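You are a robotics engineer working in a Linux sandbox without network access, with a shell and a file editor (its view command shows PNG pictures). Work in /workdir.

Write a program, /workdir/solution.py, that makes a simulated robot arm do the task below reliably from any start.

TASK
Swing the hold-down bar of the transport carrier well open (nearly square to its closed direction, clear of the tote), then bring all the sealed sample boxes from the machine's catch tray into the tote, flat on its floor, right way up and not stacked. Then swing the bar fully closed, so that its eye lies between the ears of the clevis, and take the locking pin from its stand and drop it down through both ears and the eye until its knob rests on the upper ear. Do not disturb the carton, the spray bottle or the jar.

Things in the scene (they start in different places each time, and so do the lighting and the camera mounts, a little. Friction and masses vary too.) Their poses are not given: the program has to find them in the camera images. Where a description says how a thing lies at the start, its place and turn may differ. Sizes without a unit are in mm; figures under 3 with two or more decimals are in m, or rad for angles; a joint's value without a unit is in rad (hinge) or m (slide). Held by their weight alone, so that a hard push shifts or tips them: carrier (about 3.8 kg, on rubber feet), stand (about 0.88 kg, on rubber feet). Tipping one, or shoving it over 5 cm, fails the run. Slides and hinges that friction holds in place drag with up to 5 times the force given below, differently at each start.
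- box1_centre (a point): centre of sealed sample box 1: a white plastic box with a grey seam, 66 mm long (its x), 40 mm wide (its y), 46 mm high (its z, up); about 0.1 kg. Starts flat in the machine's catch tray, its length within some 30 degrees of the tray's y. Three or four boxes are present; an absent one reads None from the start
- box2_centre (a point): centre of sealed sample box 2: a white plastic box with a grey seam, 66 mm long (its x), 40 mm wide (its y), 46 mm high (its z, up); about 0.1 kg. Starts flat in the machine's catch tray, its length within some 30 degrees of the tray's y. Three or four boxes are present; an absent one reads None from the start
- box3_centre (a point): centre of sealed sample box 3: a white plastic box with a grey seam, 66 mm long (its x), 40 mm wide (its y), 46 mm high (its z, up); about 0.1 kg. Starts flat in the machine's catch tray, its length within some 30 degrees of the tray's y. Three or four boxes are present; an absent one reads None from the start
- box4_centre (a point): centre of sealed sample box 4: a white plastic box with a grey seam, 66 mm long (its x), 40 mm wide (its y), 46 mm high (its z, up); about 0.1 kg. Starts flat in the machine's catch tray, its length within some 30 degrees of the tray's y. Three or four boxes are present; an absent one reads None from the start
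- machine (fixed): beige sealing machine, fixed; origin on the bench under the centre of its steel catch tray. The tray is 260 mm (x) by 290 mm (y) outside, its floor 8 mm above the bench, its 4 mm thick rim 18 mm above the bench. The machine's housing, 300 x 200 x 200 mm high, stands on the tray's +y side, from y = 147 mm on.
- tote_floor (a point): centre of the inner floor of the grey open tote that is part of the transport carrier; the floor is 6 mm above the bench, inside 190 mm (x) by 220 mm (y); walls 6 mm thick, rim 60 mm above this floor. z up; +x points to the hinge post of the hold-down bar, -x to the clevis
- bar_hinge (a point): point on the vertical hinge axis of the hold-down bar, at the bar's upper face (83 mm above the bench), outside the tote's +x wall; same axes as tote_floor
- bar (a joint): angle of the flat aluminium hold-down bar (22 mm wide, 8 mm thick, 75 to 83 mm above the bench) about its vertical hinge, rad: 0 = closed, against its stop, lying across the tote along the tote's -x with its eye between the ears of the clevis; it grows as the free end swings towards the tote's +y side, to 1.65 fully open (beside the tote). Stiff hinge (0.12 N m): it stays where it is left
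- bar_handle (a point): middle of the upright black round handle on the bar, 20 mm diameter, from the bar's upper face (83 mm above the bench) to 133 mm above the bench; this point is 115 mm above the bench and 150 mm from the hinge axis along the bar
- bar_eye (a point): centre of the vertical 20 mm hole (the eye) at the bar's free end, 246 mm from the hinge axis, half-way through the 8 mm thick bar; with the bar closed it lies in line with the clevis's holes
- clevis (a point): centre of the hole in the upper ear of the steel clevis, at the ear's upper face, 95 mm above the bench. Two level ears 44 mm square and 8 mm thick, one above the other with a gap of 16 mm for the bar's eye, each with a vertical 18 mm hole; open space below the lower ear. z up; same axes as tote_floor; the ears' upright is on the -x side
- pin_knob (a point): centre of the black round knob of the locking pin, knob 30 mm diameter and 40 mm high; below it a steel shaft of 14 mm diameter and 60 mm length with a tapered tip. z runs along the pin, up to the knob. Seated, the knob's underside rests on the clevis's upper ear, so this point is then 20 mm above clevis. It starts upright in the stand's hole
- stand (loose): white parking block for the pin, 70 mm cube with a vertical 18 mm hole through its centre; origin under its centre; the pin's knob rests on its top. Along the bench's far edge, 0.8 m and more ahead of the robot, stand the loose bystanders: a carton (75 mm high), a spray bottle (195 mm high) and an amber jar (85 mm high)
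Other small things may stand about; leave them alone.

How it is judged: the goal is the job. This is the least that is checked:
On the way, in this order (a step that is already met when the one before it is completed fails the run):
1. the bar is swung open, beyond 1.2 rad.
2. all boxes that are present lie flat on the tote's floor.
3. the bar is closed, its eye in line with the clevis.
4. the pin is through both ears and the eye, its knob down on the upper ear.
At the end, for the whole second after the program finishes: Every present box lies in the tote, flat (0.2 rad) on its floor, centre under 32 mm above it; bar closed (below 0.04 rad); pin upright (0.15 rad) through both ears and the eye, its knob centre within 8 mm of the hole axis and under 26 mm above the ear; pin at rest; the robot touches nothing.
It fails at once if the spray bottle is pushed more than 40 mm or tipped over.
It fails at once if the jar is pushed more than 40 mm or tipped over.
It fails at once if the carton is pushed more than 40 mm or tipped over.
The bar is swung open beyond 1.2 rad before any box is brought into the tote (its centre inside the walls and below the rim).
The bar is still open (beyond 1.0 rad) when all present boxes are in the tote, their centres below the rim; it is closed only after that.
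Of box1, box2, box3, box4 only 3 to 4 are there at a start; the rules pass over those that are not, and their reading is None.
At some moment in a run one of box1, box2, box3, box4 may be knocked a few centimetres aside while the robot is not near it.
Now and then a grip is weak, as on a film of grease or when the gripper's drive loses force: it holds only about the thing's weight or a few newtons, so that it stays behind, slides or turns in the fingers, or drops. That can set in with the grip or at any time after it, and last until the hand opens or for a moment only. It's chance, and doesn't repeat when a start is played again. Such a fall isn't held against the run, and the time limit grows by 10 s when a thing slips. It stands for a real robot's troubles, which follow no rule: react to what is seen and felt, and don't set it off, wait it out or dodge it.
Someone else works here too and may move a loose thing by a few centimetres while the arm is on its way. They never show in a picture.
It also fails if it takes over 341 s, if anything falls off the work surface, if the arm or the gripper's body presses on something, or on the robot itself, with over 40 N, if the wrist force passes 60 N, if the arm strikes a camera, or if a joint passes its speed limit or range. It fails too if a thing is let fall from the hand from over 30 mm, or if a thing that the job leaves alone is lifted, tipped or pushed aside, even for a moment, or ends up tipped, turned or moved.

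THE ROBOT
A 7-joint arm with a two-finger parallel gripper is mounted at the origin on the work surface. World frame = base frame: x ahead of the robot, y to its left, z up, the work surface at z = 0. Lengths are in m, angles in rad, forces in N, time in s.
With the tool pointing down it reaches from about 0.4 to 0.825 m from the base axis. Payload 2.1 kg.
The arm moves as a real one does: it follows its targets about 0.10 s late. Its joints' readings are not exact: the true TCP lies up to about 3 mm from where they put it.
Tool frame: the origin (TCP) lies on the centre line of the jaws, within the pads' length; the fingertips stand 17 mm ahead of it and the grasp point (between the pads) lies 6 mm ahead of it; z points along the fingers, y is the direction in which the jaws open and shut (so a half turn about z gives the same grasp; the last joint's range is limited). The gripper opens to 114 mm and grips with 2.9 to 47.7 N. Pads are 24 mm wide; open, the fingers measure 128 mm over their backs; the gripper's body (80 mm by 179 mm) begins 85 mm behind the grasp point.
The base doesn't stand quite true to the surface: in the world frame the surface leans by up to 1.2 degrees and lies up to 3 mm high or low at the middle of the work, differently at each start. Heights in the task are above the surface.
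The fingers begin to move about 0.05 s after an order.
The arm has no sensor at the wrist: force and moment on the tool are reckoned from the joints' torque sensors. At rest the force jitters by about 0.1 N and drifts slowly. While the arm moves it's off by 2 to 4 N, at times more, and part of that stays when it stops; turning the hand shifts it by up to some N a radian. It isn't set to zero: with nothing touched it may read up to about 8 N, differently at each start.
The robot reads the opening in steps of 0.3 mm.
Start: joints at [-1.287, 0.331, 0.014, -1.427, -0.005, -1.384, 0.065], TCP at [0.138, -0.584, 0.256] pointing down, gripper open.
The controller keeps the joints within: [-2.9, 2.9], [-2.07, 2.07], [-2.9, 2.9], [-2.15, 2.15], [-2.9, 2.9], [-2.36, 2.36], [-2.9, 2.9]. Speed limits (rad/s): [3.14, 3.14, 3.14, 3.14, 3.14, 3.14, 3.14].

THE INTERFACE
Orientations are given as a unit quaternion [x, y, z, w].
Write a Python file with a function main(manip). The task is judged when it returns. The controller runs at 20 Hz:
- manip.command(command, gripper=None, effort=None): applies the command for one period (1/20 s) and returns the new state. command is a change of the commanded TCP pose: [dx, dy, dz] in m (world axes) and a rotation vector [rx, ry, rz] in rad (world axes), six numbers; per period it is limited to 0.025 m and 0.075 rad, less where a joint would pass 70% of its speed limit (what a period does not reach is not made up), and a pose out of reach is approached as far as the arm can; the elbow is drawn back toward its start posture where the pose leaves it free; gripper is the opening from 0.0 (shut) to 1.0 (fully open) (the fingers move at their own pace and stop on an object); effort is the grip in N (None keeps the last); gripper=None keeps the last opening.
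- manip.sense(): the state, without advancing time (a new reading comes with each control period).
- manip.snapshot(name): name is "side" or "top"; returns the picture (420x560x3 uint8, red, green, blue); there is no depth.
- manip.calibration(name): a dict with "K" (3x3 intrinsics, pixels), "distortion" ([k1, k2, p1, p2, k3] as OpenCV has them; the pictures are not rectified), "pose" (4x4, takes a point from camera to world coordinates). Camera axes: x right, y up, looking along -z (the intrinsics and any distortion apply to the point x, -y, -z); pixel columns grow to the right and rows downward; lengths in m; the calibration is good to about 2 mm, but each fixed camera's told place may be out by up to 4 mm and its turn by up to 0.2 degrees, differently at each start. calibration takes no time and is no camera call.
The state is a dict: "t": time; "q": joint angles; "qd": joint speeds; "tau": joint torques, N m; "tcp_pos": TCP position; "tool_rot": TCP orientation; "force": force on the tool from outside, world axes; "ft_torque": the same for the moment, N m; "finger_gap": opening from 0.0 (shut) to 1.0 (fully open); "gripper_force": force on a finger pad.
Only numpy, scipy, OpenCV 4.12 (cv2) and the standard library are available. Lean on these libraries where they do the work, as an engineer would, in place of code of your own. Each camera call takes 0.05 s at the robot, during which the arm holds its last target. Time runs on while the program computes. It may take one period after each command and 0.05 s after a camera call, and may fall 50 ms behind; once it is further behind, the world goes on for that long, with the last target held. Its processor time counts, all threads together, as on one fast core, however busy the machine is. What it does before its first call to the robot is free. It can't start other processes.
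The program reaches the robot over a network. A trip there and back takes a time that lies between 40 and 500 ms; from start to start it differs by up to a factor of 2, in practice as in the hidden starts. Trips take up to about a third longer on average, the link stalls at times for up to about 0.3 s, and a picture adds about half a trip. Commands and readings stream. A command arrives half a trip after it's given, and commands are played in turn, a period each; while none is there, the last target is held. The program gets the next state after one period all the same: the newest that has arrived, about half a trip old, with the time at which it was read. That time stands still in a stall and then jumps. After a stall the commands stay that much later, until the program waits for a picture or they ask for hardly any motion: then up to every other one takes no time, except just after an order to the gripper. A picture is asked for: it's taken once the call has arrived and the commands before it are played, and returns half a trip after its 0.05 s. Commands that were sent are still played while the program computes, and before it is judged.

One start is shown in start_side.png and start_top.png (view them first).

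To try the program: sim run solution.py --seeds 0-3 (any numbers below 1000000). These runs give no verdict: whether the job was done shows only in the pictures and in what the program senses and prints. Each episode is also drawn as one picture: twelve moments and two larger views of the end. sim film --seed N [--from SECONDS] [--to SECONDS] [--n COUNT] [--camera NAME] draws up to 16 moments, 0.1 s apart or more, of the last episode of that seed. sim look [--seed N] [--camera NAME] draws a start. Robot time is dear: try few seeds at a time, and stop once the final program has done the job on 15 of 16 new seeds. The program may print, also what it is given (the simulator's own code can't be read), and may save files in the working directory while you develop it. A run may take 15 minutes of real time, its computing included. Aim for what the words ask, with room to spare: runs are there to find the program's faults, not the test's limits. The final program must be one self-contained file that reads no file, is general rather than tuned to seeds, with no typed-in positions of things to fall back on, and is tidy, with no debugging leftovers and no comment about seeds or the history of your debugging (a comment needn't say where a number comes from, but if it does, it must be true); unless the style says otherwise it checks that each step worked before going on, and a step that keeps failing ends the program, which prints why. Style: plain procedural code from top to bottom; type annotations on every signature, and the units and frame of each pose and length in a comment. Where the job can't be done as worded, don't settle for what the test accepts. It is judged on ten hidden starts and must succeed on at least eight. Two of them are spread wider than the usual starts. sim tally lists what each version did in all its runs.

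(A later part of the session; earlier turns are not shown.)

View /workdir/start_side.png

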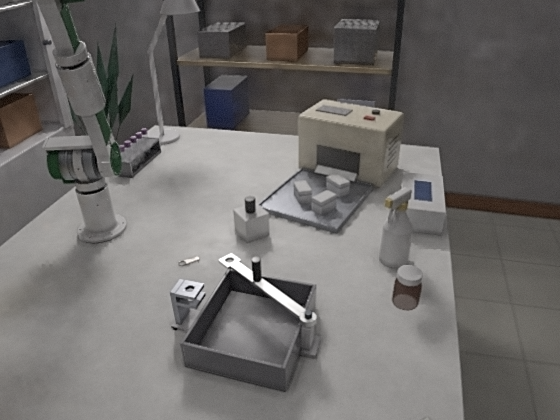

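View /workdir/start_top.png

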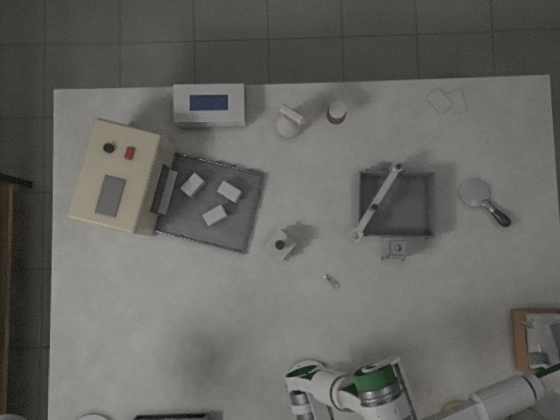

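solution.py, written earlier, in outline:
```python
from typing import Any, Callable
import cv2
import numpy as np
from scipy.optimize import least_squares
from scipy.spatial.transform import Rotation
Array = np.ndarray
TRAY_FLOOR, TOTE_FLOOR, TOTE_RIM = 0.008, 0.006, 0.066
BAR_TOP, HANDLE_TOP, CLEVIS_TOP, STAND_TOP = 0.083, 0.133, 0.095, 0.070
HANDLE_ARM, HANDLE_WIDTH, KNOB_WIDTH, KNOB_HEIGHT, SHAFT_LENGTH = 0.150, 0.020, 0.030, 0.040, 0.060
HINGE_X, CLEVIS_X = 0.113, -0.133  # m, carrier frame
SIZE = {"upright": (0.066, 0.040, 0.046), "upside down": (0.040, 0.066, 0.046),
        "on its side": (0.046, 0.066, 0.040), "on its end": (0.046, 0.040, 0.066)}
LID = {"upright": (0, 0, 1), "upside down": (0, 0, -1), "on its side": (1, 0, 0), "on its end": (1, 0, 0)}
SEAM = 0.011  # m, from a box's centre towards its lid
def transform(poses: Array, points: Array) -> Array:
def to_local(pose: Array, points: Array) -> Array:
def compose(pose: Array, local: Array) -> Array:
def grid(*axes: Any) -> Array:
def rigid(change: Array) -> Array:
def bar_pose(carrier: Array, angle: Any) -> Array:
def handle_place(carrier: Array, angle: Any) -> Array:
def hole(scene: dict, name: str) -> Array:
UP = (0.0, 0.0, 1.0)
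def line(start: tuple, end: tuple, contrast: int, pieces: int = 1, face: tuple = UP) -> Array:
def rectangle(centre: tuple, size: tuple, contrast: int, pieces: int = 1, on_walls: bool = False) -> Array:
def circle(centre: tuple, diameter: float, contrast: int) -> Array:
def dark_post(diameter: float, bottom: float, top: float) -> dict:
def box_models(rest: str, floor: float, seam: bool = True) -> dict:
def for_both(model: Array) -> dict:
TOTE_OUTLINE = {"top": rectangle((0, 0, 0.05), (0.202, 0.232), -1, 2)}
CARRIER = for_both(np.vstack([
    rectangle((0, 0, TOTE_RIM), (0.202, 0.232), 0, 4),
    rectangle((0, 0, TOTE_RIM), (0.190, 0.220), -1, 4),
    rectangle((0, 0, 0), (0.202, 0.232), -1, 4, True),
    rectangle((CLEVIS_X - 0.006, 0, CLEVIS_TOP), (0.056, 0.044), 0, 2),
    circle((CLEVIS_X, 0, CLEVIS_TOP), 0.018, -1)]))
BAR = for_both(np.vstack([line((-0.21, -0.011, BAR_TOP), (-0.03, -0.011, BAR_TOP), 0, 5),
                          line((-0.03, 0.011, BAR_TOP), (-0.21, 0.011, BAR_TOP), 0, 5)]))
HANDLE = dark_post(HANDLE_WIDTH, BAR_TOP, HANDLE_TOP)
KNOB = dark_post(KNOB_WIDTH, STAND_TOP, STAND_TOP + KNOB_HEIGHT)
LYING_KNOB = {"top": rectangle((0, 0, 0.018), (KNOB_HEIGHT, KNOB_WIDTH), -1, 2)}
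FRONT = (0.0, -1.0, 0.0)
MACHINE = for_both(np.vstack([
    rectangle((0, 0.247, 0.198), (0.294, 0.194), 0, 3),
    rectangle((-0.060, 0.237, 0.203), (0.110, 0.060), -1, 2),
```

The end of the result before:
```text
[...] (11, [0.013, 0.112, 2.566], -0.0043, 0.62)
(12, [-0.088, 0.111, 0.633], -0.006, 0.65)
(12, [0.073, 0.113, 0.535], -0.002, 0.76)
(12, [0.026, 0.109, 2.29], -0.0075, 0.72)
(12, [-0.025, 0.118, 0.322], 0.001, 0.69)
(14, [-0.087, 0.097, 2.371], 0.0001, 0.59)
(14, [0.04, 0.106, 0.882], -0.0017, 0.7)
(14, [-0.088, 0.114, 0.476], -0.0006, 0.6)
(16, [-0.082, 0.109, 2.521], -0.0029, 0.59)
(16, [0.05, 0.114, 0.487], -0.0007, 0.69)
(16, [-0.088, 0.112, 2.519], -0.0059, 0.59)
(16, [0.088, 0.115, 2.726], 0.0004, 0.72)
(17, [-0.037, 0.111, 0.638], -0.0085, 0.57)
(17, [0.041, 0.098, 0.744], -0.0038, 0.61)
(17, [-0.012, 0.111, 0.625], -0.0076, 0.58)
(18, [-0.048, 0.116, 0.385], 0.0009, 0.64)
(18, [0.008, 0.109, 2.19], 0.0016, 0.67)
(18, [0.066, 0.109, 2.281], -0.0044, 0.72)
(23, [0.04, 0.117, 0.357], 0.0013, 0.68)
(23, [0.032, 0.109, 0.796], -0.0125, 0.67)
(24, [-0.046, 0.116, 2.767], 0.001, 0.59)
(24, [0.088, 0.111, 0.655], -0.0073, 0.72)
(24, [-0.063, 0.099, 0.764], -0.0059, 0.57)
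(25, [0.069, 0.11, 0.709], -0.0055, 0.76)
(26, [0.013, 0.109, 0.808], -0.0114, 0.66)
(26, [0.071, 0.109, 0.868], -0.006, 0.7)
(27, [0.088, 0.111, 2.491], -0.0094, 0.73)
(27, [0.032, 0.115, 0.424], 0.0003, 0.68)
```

```bash
cd /workdir && cat part1.py part2.py | grep -v '#DBG' > solution.py; cat > t14.py <<'F'
from solution import *
import pickle
def one(r):
    s,cams,car,mac,a,kn,B0,_=r
    rng=np.random.default_rng(s); bad=[];n=0
    sc=dict(machine=mac,carrier=car,stand=kn,pin_in='stand',bar=1.55)
    B0=[b for b in B0 if b['score']>.5][:4]
    for i in range(9):
        B=[dict(b) for b in B0]
        if i:
            k=rng.integers(len(B)); l=to_local(mac,B[k]['pose']); th=rng.uniform(0,7); l=l+rng.uniform(.018,.04)*np.array([np.cos(th),np.sin(th)])
            yaw=B[k]['pose'][2]-mac[2]+rng.uniform(-.2,.2); ex=.033*abs(np.cos(yaw))+.02*abs(np.sin(yaw)); ey=.033*abs(np.sin(yaw))+.02*abs(np.cos(yaw))
            B[k]['pose']=compose(mac,[np.clip(l[0],-.126+ex,.126-ex),np.clip(l[1],-.141+ey,.147-ey),yaw])
            if any(boxes_overlap(B[k],b) for b in B if b is not B[k]): continue
        n+=1
        while B:
            G=[plan_grasp(b,np.vstack([fixtures(sc),box_solids([o for o in B if o is not b])])) for b in B]
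            j=int(np.argmax([g['room'] for g in G]))
            if G[j]['room']<0.0:
                bad.append((s,i,len(B),np.round(to_local(mac,B[j]['pose']),3).tolist(),round(float(B[j]['pose'][2]-mac[2])%np.pi,2),round(float(G[j]['room']),4),round(float(np.hypot(*B[j]['pose'][:2])),2))); break
            B.pop(j)
    return n,bad
if __name__=='__main__':
    from multiprocessing import Pool
    R=Pool(4).map(one,pickle.load(open('data/fit3.pkl','rb')),1); bad=sum((r[1] for r in R),[]); print(len(bad),'of',sum(r[0] for r in R))
    for r in bad: print(r)
F
OMP_NUM_THREADS=1 python3 t14.py
```

```text
4 of 872
(2, 3, 1, [0.035, 0.099], 2.14, -0.0024, 0.73)
(34, 6, 2, [0.023, 0.085], 0.63, -0.001, 0.71)
(38, 5, 2, [-0.03, 0.05], 1.5, -0.0014, 0.56)
(93, 7, 1, [-0.062, 0.09], 0.8, -0.0003, 0.49)
```

```bash
cd /workdir && awk 'length>120{print FNR": "length}' solution.py; md5sum solution.py; sim run solution.py --seeds 202 2>&1 | tee final4.log;  sim run solution.py --seeds 300-305 2>&1 | tee final5.log
```

```text
723449092408caba061de106223bd52d  solution.py
seed 202: ran (163.53 s, 3.23 s of it while the program computed)
  peaks (forces smoothed over 0.04 s; joint_speed as a share of its limit): {'wrist_N': 16.77, 'joint_speed': 0.44}; upsets: ['box1 knocked at 35.6 s']
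  printed:
    [ 16.2 s] the bar stands at 1.57 rad
    [ 25.7 s] felt the clevis [-1.9 -1.3] mm from where it was seen
    [ 25.7 s] boxes: 0 stowed, 4 to move, 0 doubtful
    [ 48.9 s] boxes: 1 stowed, 3 to move, 0 doubtful
    [ 71.7 s] boxes: 2 stowed, 2 to move, 0 doubtful
    [ 96.4 s] boxes: 3 stowed, 1 to move, 0 doubtful
    [124.4 s] boxes: 4 stowed, 0 to move, 0 doubtful
    [140.8 s] the bar stands at 0.01 rad
    [162.1 s] the pin is in the clevis
    [162.1 s] done
seed 202 drawn, picture: /workdir/pics/film_147_202.png
1 run
seed 300: ran (163.98 s, 3.15 s of it while the program computed)
  peaks (forces smoothed over 0.04 s; joint_speed as a share of its limit): {'wrist_N': 15.28, 'joint_speed': 0.47}; upsets: ['carrier was moved 15 mm at 4.0 s']
  printed:
    [  4.4 s] what the hand came for is no longer where it was seen
    [  7.1 s] the carrier has moved
    [  7.1 s] the bar stands at 0.36 rad
    [ 21.0 s] the bar stands at 1.55 rad
    [ 30.1 s] felt the clevis [ 1.8 -1.6] mm from where it was seen
    [ 30.1 s] boxes: 0 stowed, 4 to move, 0 doubtful
    [ 55.1 s] boxes: 1 stowed, 3 to move, 0 doubtful
    [ 79.5 s] boxes: 2 stowed, 2 to move, 0 doubtful
    [103.0 s] boxes: 3 stowed, 1 to move, 0 doubtful
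    [125.1 s] boxes: 4 stowed, 0 to move, 0 doubtful
    [141.4 s] the bar stands at 0.00 rad
    [162.6 s] the pin is in the clevis
    [162.6 s] done
seed 301: ran (168.94 s, 5.42 s of it while the program computed)
  peaks (forces smoothed over 0.04 s; joint_speed as a share of its limit): {'wrist_N': 21.22, 'joint_speed': 0.52}; upsets: ['carrier was moved 23 mm at 4.1 s']
  printed:
    [  5.2 s] what the hand came for is no longer where it was seen
    [  8.4 s] the carrier has moved
    [  8.4 s] the bar stands at 0.12 rad
    [ 23.7 s] the bar stands at 1.56 rad
    [ 33.6 s] felt the clevis [0.5 4.7] mm from where it was seen
    [ 33.6 s] boxes: 0 stowed, 3 to move, 0 doubtful
    [ 58.3 s] boxes: 1 stowed, 2 to move, 0 doubtful
    [ 67.8 s] the box slipped out of the jaws
    [ 73.1 s] boxes: 1 stowed, 2 to move, 0 doubtful
    [ 85.1 s] no good grip: 2 N at 40 mm
    [102.9 s] boxes: 2 stowed, 1 to move, 0 doubtful
    [126.7 s] boxes: 3 stowed, 0 to move, 0 doubtful
    [144.7 s] the bar stands at 0.01 rad
    [167.4 s] the pin is in the clevis
    [167.4 s] done
seed 302: ran (249.94 s, 6.17 s of it while the program computed)
  peaks (forces smoothed over 0.04 s; joint_speed as a share of its limit): {'wrist_N': 23.17, 'joint_speed': 0.52}; upsets: ['carrier was moved 35 mm at 3.7 s']
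  printed:
    [  5.1 s] what the hand came for is no longer where it was seen
    [  8.1 s] the carrier has moved
    [  8.1 s] the bar stands at 0.53 rad
    [ 19.1 s] the bar stands at 0.41 rad
    [ 28.5 s] felt the clevis [-1.6  0.4] mm from where it was seen
    [ 51.4 s] the pin is in the clevis
    [ 64.6 s] the bar stands at 1.55 rad
    [ 64.6 s] boxes: 0 stowed, 4 to move, 0 doubtful
    [ 88.4 s] boxes: 1 stowed, 3 to move, 0 doubtful
    [ 98.3 s] the box slipped out of the jaws
    [103.7 s] boxes: 1 stowed, 3 to move, 0 doubtful
    [131.6 s] boxes: 2 stowed, 2 to move, 0 doubtful
    [155.2 s] boxes: 3 stowed, 1 to move, 0 doubtful
    [177.6 s] boxes: 4 stowed, 0 to move, 0 doubtful
    [191.3 s] the bar stands at 0.40 rad
    [213.4 s] the pin is in the stand
    [226.8 s] the bar stands at 0.01 rad
    [248.5 s] the pin is in the clevis
    [248.5 s] done
seed 303: ran (199.04 s, 9.07 s of it while the program computed)
  peaks (forces smoothed over 0.04 s; joint_speed as a share of its limit): {'wrist_N': 15.72, 'joint_speed': 0.36}; upsets: ['box4 knocked at 66.5 s']
  printed:
    [ 18.1 s] the bar stands at 1.55 rad
    [ 28.0 s] felt the clevis [ 1.7 -2.5] mm from where it was seen
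    [ 28.0 s] boxes: 0 stowed, 4 to move, 0 doubtful
    [ 38.1 s] the box slipped out of the jaws
    [ 43.2 s] boxes: 0 stowed, 4 to move, 0 doubtful
    [ 69.0 s] boxes: 1 stowed, 3 to move, 0 doubtful
    [ 92.2 s] boxes: 2 stowed, 2 to move, 0 doubtful
    [102.4 s] the box slipped out of the jaws
    [107.7 s] boxes: 2 stowed, 2 to move, 0 doubtful
    [134.3 s] boxes: 3 stowed, 1 to move, 0 doubtful
    [158.5 s] boxes: 4 stowed, 0 to move, 0 doubtful
    [175.8 s] the bar stands at 0.00 rad
    [197.6 s] the pin is in the clevis
    [197.6 s] done
seed 304: ran (135.37 s, 2.49 s of it while the program computed)
  peaks (forces smoothed over 0.04 s; joint_speed as a share of its limit): {'wrist_N': 16.71, 'joint_speed': 0.44}
  printed:
    [ 16.8 s] the bar stands at 1.56 rad
    [ 26.7 s] felt the clevis [ 0.4 -0.3] mm from where it was seen
    [ 26.7 s] boxes: 0 stowed, 3 to move, 0 doubtful
    [ 48.7 s] boxes: 1 stowed, 2 to move, 0 doubtful
    [ 70.6 s] boxes: 2 stowed, 1 to move, 0 doubtful
    [ 94.7 s] boxes: 3 stowed, 0 to move, 0 doubtful
    [112.9 s] the bar stands at -0.01 rad
    [133.9 s] the pin is in the clevis
    [133.9 s] done
seed 305: ran (171.62 s, 3.1 s of it while the program computed)
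  peaks (forces smoothed over 0.04 s; joint_speed as a share of its limit): {'wrist_N': 21.05, 'joint_speed': 0.56}; upsets: ['carrier was moved 32 mm at 3.7 s', 'box2 knocked at 17.0 s']
  printed:
    [  5.1 s] what the hand came for is no longer where it was seen
    [  8.1 s] the carrier has moved
    [  8.1 s] the bar stands at 0.16 rad
    [ 23.0 s] the bar stands at 1.55 rad
    [ 33.1 s] felt the clevis [0.7 2.1] mm from where it was seen
    [ 33.1 s] boxes: 0 stowed, 4 to move, 0 doubtful
    [ 56.3 s] boxes: 1 stowed, 3 to move, 0 doubtful
    [ 80.5 s] boxes: 2 stowed, 2 to move, 0 doubtful
    [105.6 s] boxes: 3 stowed, 1 to move, 0 doubtful
    [131.0 s] boxes: 4 stowed, 0 to move, 0 doubtful
    [148.2 s] the bar stands at 0.01 rad
    [170.2 s] the pin is in the clevis
    [170.2 s] done
seed 300 drawn, picture: /workdir/pics/film_153_300.png
seed 301 drawn, picture: /workdir/pics/film_153_301.png
seed 302 drawn, picture: /workdir/pics/film_153_302.png
seed 303 drawn, picture: /workdir/pics/film_153_303.png
seed 304 drawn, picture: /workdir/pics/film_153_304.png
seed 305 drawn, picture: /workdir/pics/film_153_305.png
6 run
```

```bash
cd /workdir && sim run solution.py --seeds 306-310 2>&1 | tee final6.log; cat > ends.py <<'F'
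import sys,glob,cv2,numpy as np,os
rows=[]
for s in sys.argv[2:]:
    im=cv2.imread(max(glob.glob(f'pics/film_*_{s}.png'),key=os.path.getmtime))
    r=np.hstack([im[745:1025,20:560],im[790:1110,740:1100][20:300],cv2.resize(im[30:200,60:250],(313,280))]); cv2.putText(r,s,(5,25),0,.9,(0,255,255),2); rows.append(r)
cv2.imwrite(sys.argv[1],np.vstack(rows))
F
python3 ends.py e1.png 300 301 302 303; python3 ends.py e2.png 304 305 306 307;  python3 ends.py e3.png 308 309 310
```

View /workdir/e1.png

View /workdir/e2.png

View /workdir/e3.png

```text
seed 306: ran (137.84 s, 2.78 s of it while the program computed)
  peaks (forces smoothed over 0.04 s; joint_speed as a share of its limit): {'wrist_N': 21.33, 'joint_speed': 0.42}; upsets: ['carrier was moved 31 mm at 3.1 s']
  printed:
    [  4.5 s] what the hand came for is no longer where it was seen
    [  7.2 s] the carrier has moved
    [  7.2 s] the bar stands at 0.12 rad
    [ 21.2 s] the bar stands at 1.56 rad
    [ 30.5 s] felt the clevis [2.2 0.9] mm from where it was seen
    [ 30.5 s] boxes: 0 stowed, 3 to move, 0 doubtful
    [ 53.3 s] boxes: 1 stowed, 2 to move, 0 doubtful
    [ 75.2 s] boxes: 2 stowed, 1 to move, 0 doubtful
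    [ 98.8 s] boxes: 3 stowed, 0 to move, 0 doubtful
    [115.1 s] the bar stands at 0.01 rad
    [136.4 s] the pin is in the clevis
    [136.4 s] done
seed 307: ran (139.67 s, 2.52 s of it while the program computed)
  peaks (forces smoothed over 0.04 s; joint_speed as a share of its limit): {'wrist_N': 34.53, 'joint_speed': 0.37}
  printed:
    [ 17.1 s] the bar stands at 1.57 rad
    [ 26.3 s] felt the clevis [-0.4 -2.2] mm from where it was seen
    [ 26.3 s] boxes: 0 stowed, 3 to move, 0 doubtful
    [ 50.5 s] boxes: 1 stowed, 2 to move, 0 doubtful
    [ 73.5 s] boxes: 2 stowed, 1 to move, 0 doubtful
    [ 98.6 s] boxes: 3 stowed, 0 to move, 0 doubtful
    [115.2 s] the bar stands at -0.00 rad
    [122.9 s] no good grip: 14 N at 30 mm
    [138.3 s] the pin is in the clevis
    [138.3 s] done
seed 308: ran (167.98 s, 3.22 s of it while the program computed)
  peaks (forces smoothed over 0.04 s; joint_speed as a share of its limit): {'wrist_N': 17.51, 'joint_speed': 0.41}; upsets: ['carrier was moved 21 mm at 3.8 s', 'box2 knocked at 46.0 s']
  printed:
    [  5.1 s] what the hand came for is no longer where it was seen
    [  8.0 s] the carrier has moved
    [  8.0 s] the bar stands at 0.47 rad
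    [ 21.9 s] the bar stands at 1.54 rad
    [ 31.2 s] felt the clevis [ 1.9 -2.5] mm from where it was seen
    [ 31.2 s] boxes: 0 stowed, 4 to move, 0 doubtful
    [ 55.5 s] boxes: 1 stowed, 3 to move, 0 doubtful
    [ 79.7 s] boxes: 2 stowed, 2 to move, 0 doubtful
    [103.4 s] boxes: 3 stowed, 1 to move, 0 doubtful
    [128.1 s] boxes: 4 stowed, 0 to move, 0 doubtful
    [145.0 s] the bar stands at -0.01 rad
    [166.5 s] the pin is in the clevis
    [166.5 s] done
seed 309: ran (162.08 s, 3.25 s of it while the program computed)
  peaks (forces smoothed over 0.04 s; joint_speed as a share of its limit): {'wrist_N': 16.52, 'joint_speed': 0.38}; upsets: ['box1 knocked at 36.5 s']
  printed:
    [ 16.3 s] the bar stands at 1.58 rad
    [ 25.9 s] felt the clevis [-2.7  1. ] mm from where it was seen
    [ 25.9 s] boxes: 0 stowed, 4 to move, 0 doubtful
    [ 50.3 s] boxes: 1 stowed, 3 to move, 0 doubtful
    [ 76.3 s] boxes: 2 stowed, 2 to move, 0 doubtful
    [ 99.3 s] boxes: 3 stowed, 1 to move, 0 doubtful
    [122.4 s] boxes: 4 stowed, 0 to move, 0 doubtful
    [139.0 s] the bar stands at 0.01 rad
    [160.7 s] the pin is in the clevis
    [160.7 s] done
seed 310: ran (169.26 s, 2.95 s of it while the program computed)
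  peaks (forces smoothed over 0.04 s; joint_speed as a share of its limit): {'wrist_N': 13.6, 'joint_speed': 0.5}
  printed:
    [ 18.0 s] the bar stands at 1.56 rad
    [ 28.0 s] felt the clevis [-0.3  0.3] mm from where it was seen
    [ 28.0 s] boxes: 0 stowed, 4 to move, 0 doubtful
    [ 51.6 s] boxes: 1 stowed, 3 to move, 0 doubtful
    [ 76.7 s] boxes: 2 stowed, 2 to move, 0 doubtful
    [102.1 s] boxes: 3 stowed, 1 to move, 0 doubtful
    [127.2 s] boxes: 4 stowed, 0 to move, 0 doubtful
    [144.8 s] the bar stands at 0.00 rad
    [167.8 s] the pin is in the clevis
    [167.8 s] done
seed 306 drawn, picture: /workdir/pics/film_158_306.png
seed 307 drawn, picture: /workdir/pics/film_158_307.png
seed 308 drawn, picture: /workdir/pics/film_158_308.png
seed 309 drawn, picture: /workdir/pics/film_158_309.png
seed 310 drawn, picture: /workdir/pics/film_158_310.png
5 run
```

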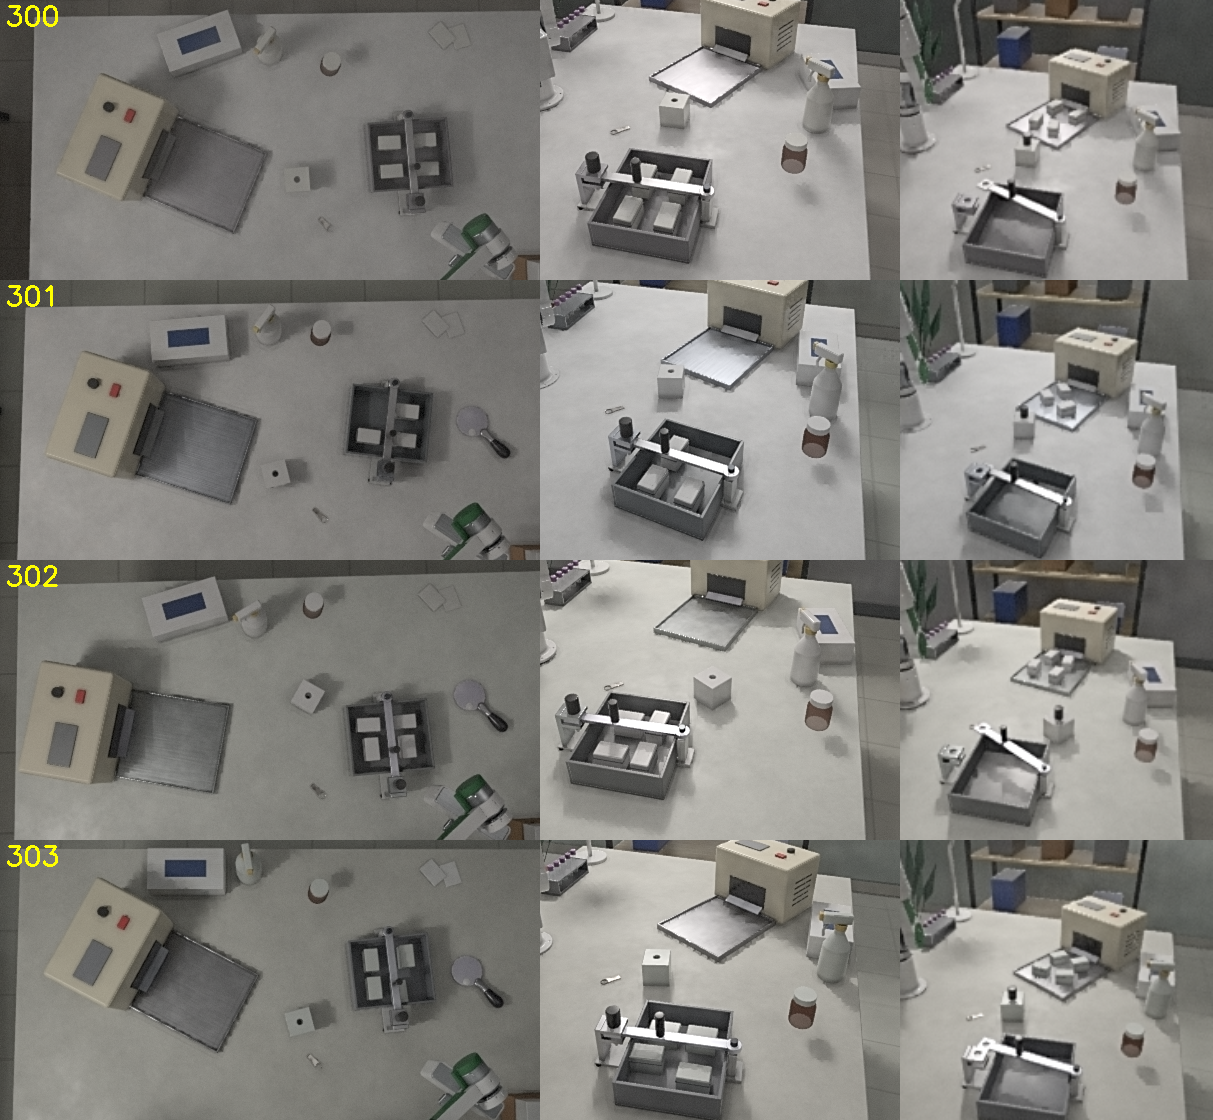

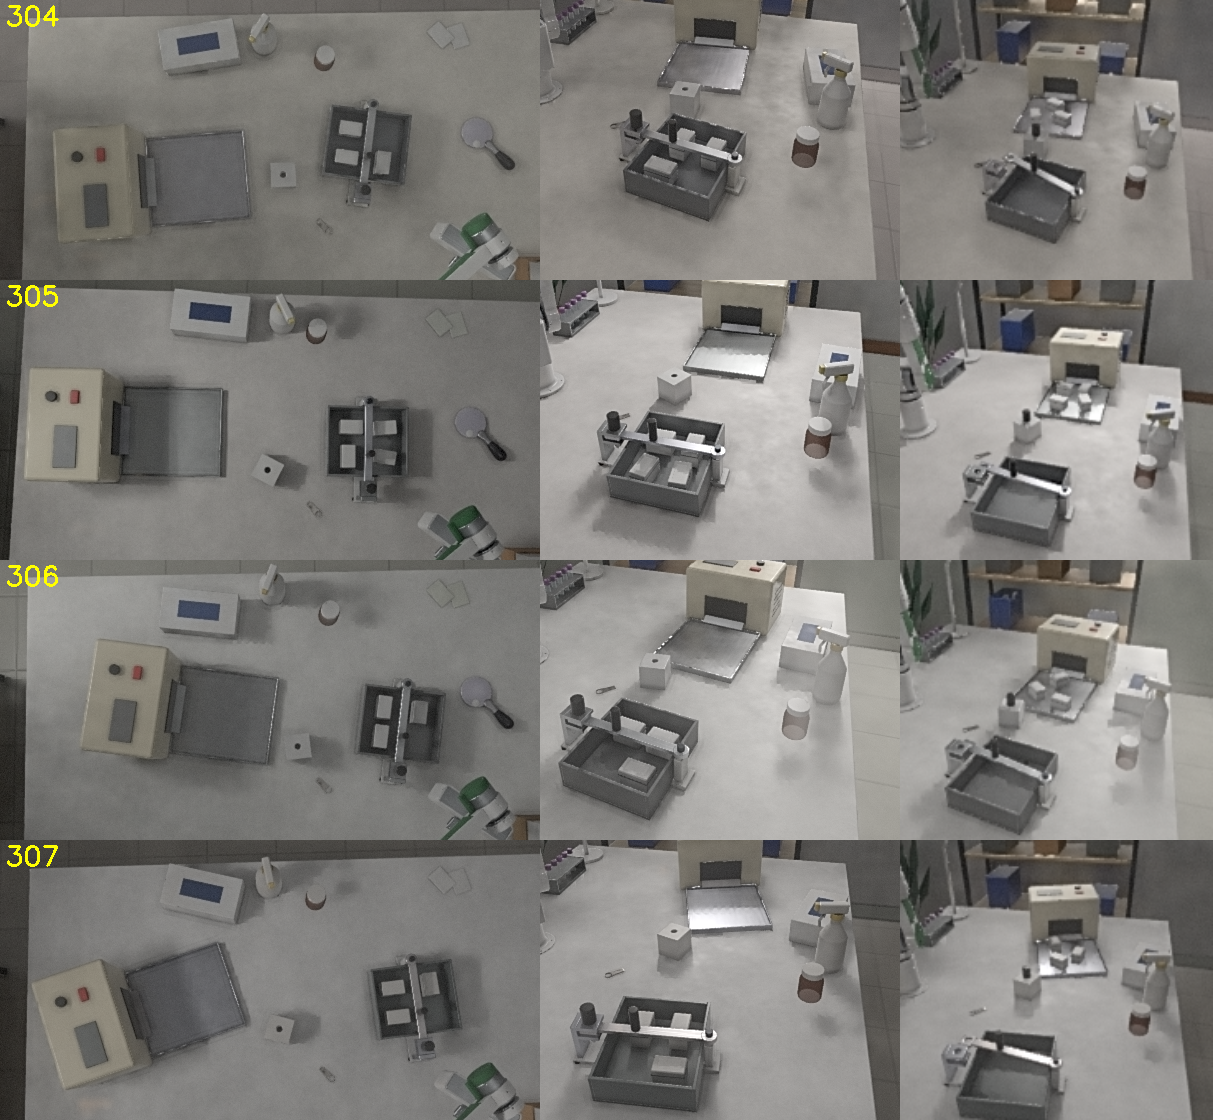

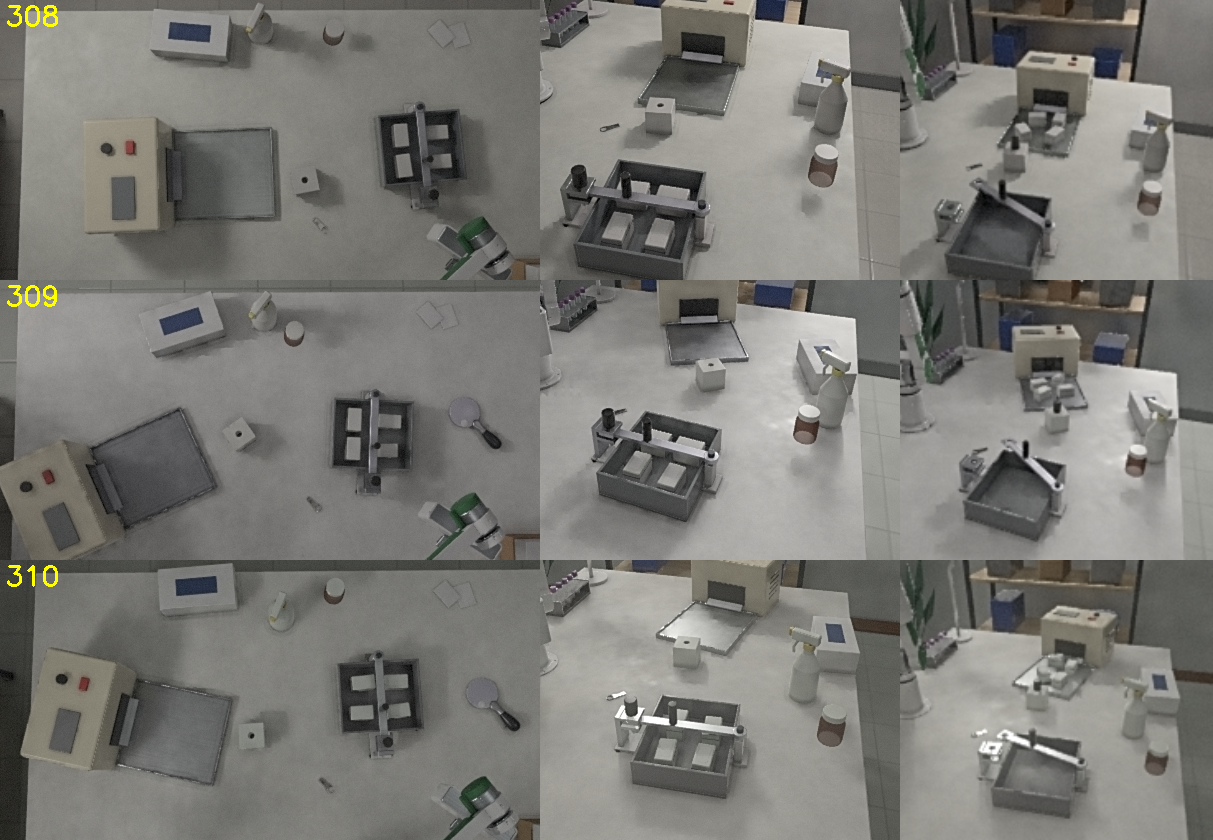

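```bash
cd /workdir && sim run solution.py --seeds 311-315 2>&1 | tee final7.log; python3 ends.py e1.png 311 312 313 314 315; sim tally | tail -5; md5sum solution.py
```

View /workdir/e1.png

```text
seed 311: ran (178.62 s, 6.24 s of it while the program computed)
  peaks (forces smoothed over 0.04 s; joint_speed as a share of its limit): {'wrist_N': 19.4, 'joint_speed': 0.51}; upsets: ['box2 knocked at 37.6 s']
  printed:
    [ 18.0 s] the bar stands at 1.55 rad
    [ 28.0 s] felt the clevis [ 1.5 -1. ] mm from where it was seen
    [ 28.0 s] boxes: 0 stowed, 4 to move, 0 doubtful
    [ 50.2 s] boxes: 1 stowed, 3 to move, 0 doubtful
    [ 60.0 s] the box slipped out of the jaws
    [ 65.1 s] boxes: 1 stowed, 3 to move, 0 doubtful
    [ 91.0 s] boxes: 2 stowed, 2 to move, 0 doubtful
    [114.5 s] boxes: 3 stowed, 1 to move, 0 doubtful
    [138.5 s] boxes: 4 stowed, 0 to move, 0 doubtful
    [155.6 s] the bar stands at 0.00 rad
    [177.2 s] the pin is in the clevis
    [177.2 s] done
seed 312: ran (166.12 s, 3.69 s of it while the program computed)
  peaks (forces smoothed over 0.04 s; joint_speed as a share of its limit): {'wrist_N': 15.95, 'joint_speed': 0.38}; upsets: ['carrier was moved 31 mm at 4.5 s', 'box2 knocked at 19.4 s']
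  printed:
    [  4.7 s] what the hand came for is no longer where it was seen
    [  7.6 s] the carrier has moved
    [  7.6 s] the bar stands at 0.58 rad
    [ 21.6 s] the bar stands at 1.53 rad
    [ 30.6 s] felt the clevis [3.9 0.3] mm from where it was seen
    [ 30.6 s] boxes: 0 stowed, 4 to move, 0 doubtful
    [ 56.9 s] boxes: 1 stowed, 3 to move, 0 doubtful
    [ 82.2 s] boxes: 2 stowed, 2 to move, 0 doubtful
    [105.4 s] boxes: 3 stowed, 1 to move, 0 doubtful
    [126.9 s] boxes: 4 stowed, 0 to move, 0 doubtful
    [143.4 s] the bar stands at -0.00 rad
    [164.7 s] the pin is in the clevis
    [164.7 s] done
seed 313: ran (140.38 s, 2.38 s of it while the program computed)
  peaks (forces smoothed over 0.04 s; joint_speed as a share of its limit): {'wrist_N': 17.89, 'joint_speed': 0.51}; upsets: ['carrier was moved 16 mm at 3.1 s', 'box3 knocked at 49.5 s']
  printed:
    [  4.4 s] what the hand came for is no longer where it was seen
    [  7.1 s] the carrier has moved
    [  7.1 s] the bar stands at 0.11 rad
    [ 21.3 s] the bar stands at 1.55 rad
    [ 30.7 s] felt the clevis [ 0.9 -1.7] mm from where it was seen
    [ 30.7 s] boxes: 0 stowed, 3 to move, 0 doubtful
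    [ 54.1 s] boxes: 1 stowed, 2 to move, 0 doubtful
    [ 78.3 s] boxes: 2 stowed, 1 to move, 0 doubtful
    [100.8 s] boxes: 3 stowed, 0 to move, 0 doubtful
    [117.2 s] the bar stands at 0.00 rad
    [138.9 s] the pin is in the clevis
    [138.9 s] done
seed 314: ran (162.67 s, 3.59 s of it while the program computed)
  peaks (forces smoothed over 0.04 s; joint_speed as a share of its limit): {'wrist_N': 19.02, 'joint_speed': 0.51}; upsets: ['carrier was moved 18 mm at 4.2 s', 'box3 knocked at 50.3 s']
  printed:
    [  4.7 s] what the hand came for is no longer where it was seen
    [  7.4 s] the carrier has moved
    [  7.4 s] the bar stands at 0.54 rad
    [ 21.2 s] the bar stands at 1.57 rad
    [ 30.5 s] felt the clevis [-1.7  0.5] mm from where it was seen
    [ 30.5 s] boxes: 0 stowed, 4 to move, 0 doubtful
    [ 52.4 s] boxes: 1 stowed, 3 to move, 0 doubtful
    [ 76.4 s] boxes: 2 stowed, 2 to move, 0 doubtful
    [ 99.8 s] boxes: 3 stowed, 1 to move, 0 doubtful
    [123.4 s] boxes: 4 stowed, 0 to move, 0 doubtful
    [140.1 s] the bar stands at 0.00 rad
    [161.2 s] the pin is in the clevis
    [161.2 s] done
seed 315: ran (161.23 s, 4.89 s of it while the program computed)
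  peaks (forces smoothed over 0.04 s; joint_speed as a share of its limit): {'wrist_N': 19.06, 'joint_speed': 0.38}; upsets: ['box3 knocked at 54.5 s']
  printed:
    [ 17.5 s] the bar stands at 1.55 rad
    [ 27.3 s] felt the clevis [ 2.8 -0.2] mm from where it was seen
    [ 27.3 s] boxes: 0 stowed, 3 to move, 0 doubtful
    [ 50.6 s] boxes: 1 stowed, 2 to move, 0 doubtful
    [ 74.0 s] boxes: 2 stowed, 1 to move, 0 doubtful
    [ 84.7 s] the box slipped out of the jaws
    [ 90.7 s] boxes: 2 stowed, 1 to move, 0 doubtful
    [120.8 s] boxes: 3 stowed, 0 to move, 0 doubtful
    [138.1 s] the bar stands at 0.01 rad
    [159.8 s] the pin is in the clevis
    [159.8 s] done
seed 311 drawn, picture: /workdir/pics/film_163_311.png
seed 312 drawn, picture: /workdir/pics/film_163_312.png
seed 313 drawn, picture: /workdir/pics/film_163_313.png
seed 314 drawn, picture: /workdir/pics/film_163_314.png
seed 315 drawn, picture: /workdir/pics/film_163_315.png
5 run
version 12, solution.py: 10 runs, on seeds 100-109; peak wrist force 27 N, highest fall 19 mm, largest shift of a thing to be left alone 107 mm
version 13, devrun.py: 2 runs, on seeds 53,104; peak wrist force 23 N, highest fall 0 mm, largest shift of a thing to be left alone 2 mm
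version 14, solution.py: 6 runs, on seeds 200-205; peak wrist force 23 N, highest fall 0 mm, largest shift of a thing to be left alone 0 mm
version 15, devrun.py: 1 runs, on seeds 202; peak wrist force 17 N, highest fall 0 mm, largest shift of a thing to be left alone 0 mm
version 16, solution.py as it stands: 17 runs, on seeds 202,300-315; peak wrist force 34 N, highest fall 0 mm, largest shift of a thing to be left alone 0 mm
723449092408caba061de106223bd52d  solution.py
```

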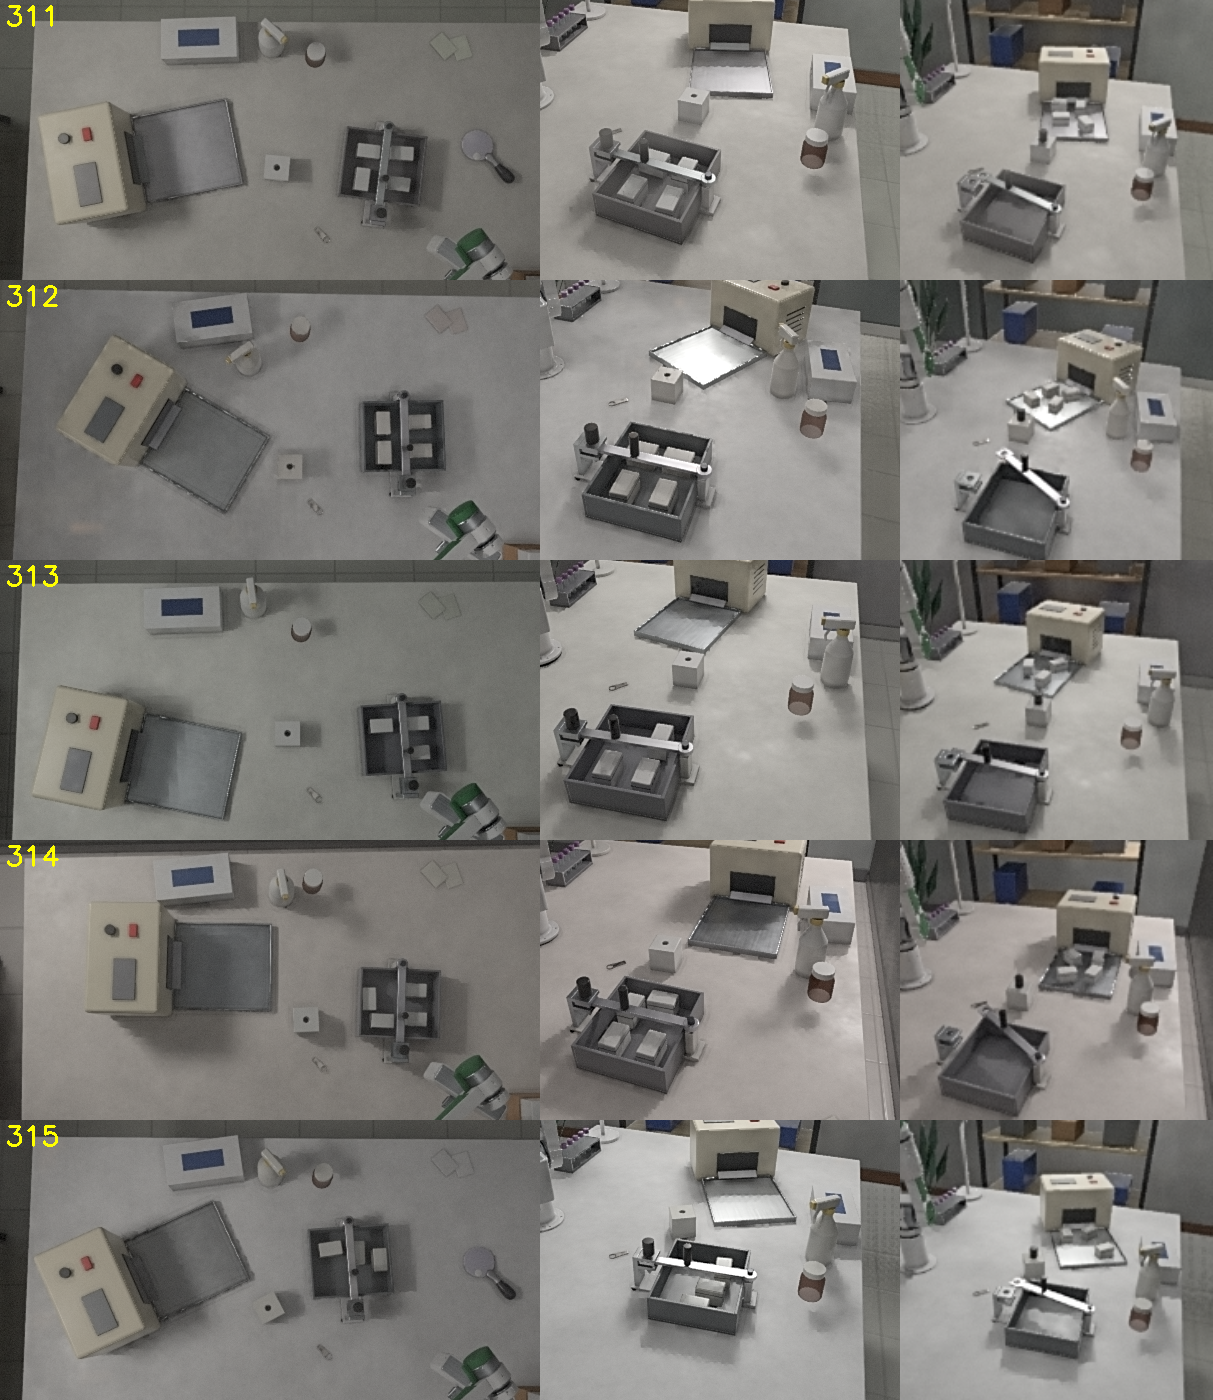

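```bash
cd /workdir && sim film --seed 315 --from 121 --to 122 --n 1 --camera top; sim film --seed 315 --from 121 --to 122 --n 1 --camera side; python3 - <<'F'
import cv2,numpy as np,glob,os
im=cv2.imread('pics/film_163_315.png')
a=[cv2.resize(im[815:955,310:450],(560,560),interpolation=cv2.INTER_CUBIC),cv2.resize(im[905:1045,830:970],(560,560),interpolation=cv2.INTER_CUBIC)]
cv2.imwrite('o.png',np.hstack(a))
for f in sorted(glob.glob('pics/part_*315.png')): print(f,cv2.imread(f).shape)
F
```

View /workdir/o.png

```text
picture: /workdir/pics/part_3_315.png
picture: /workdir/pics/part_4_315.png
pics/part_3_315.png (450, 1200, 3)
pics/part_4_315.png (450, 1200, 3)
```

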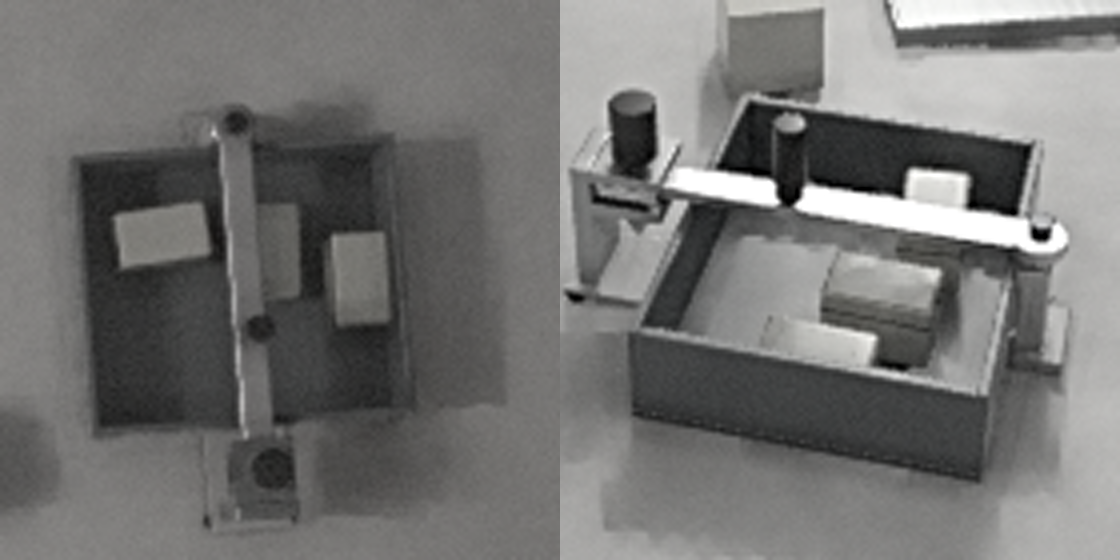

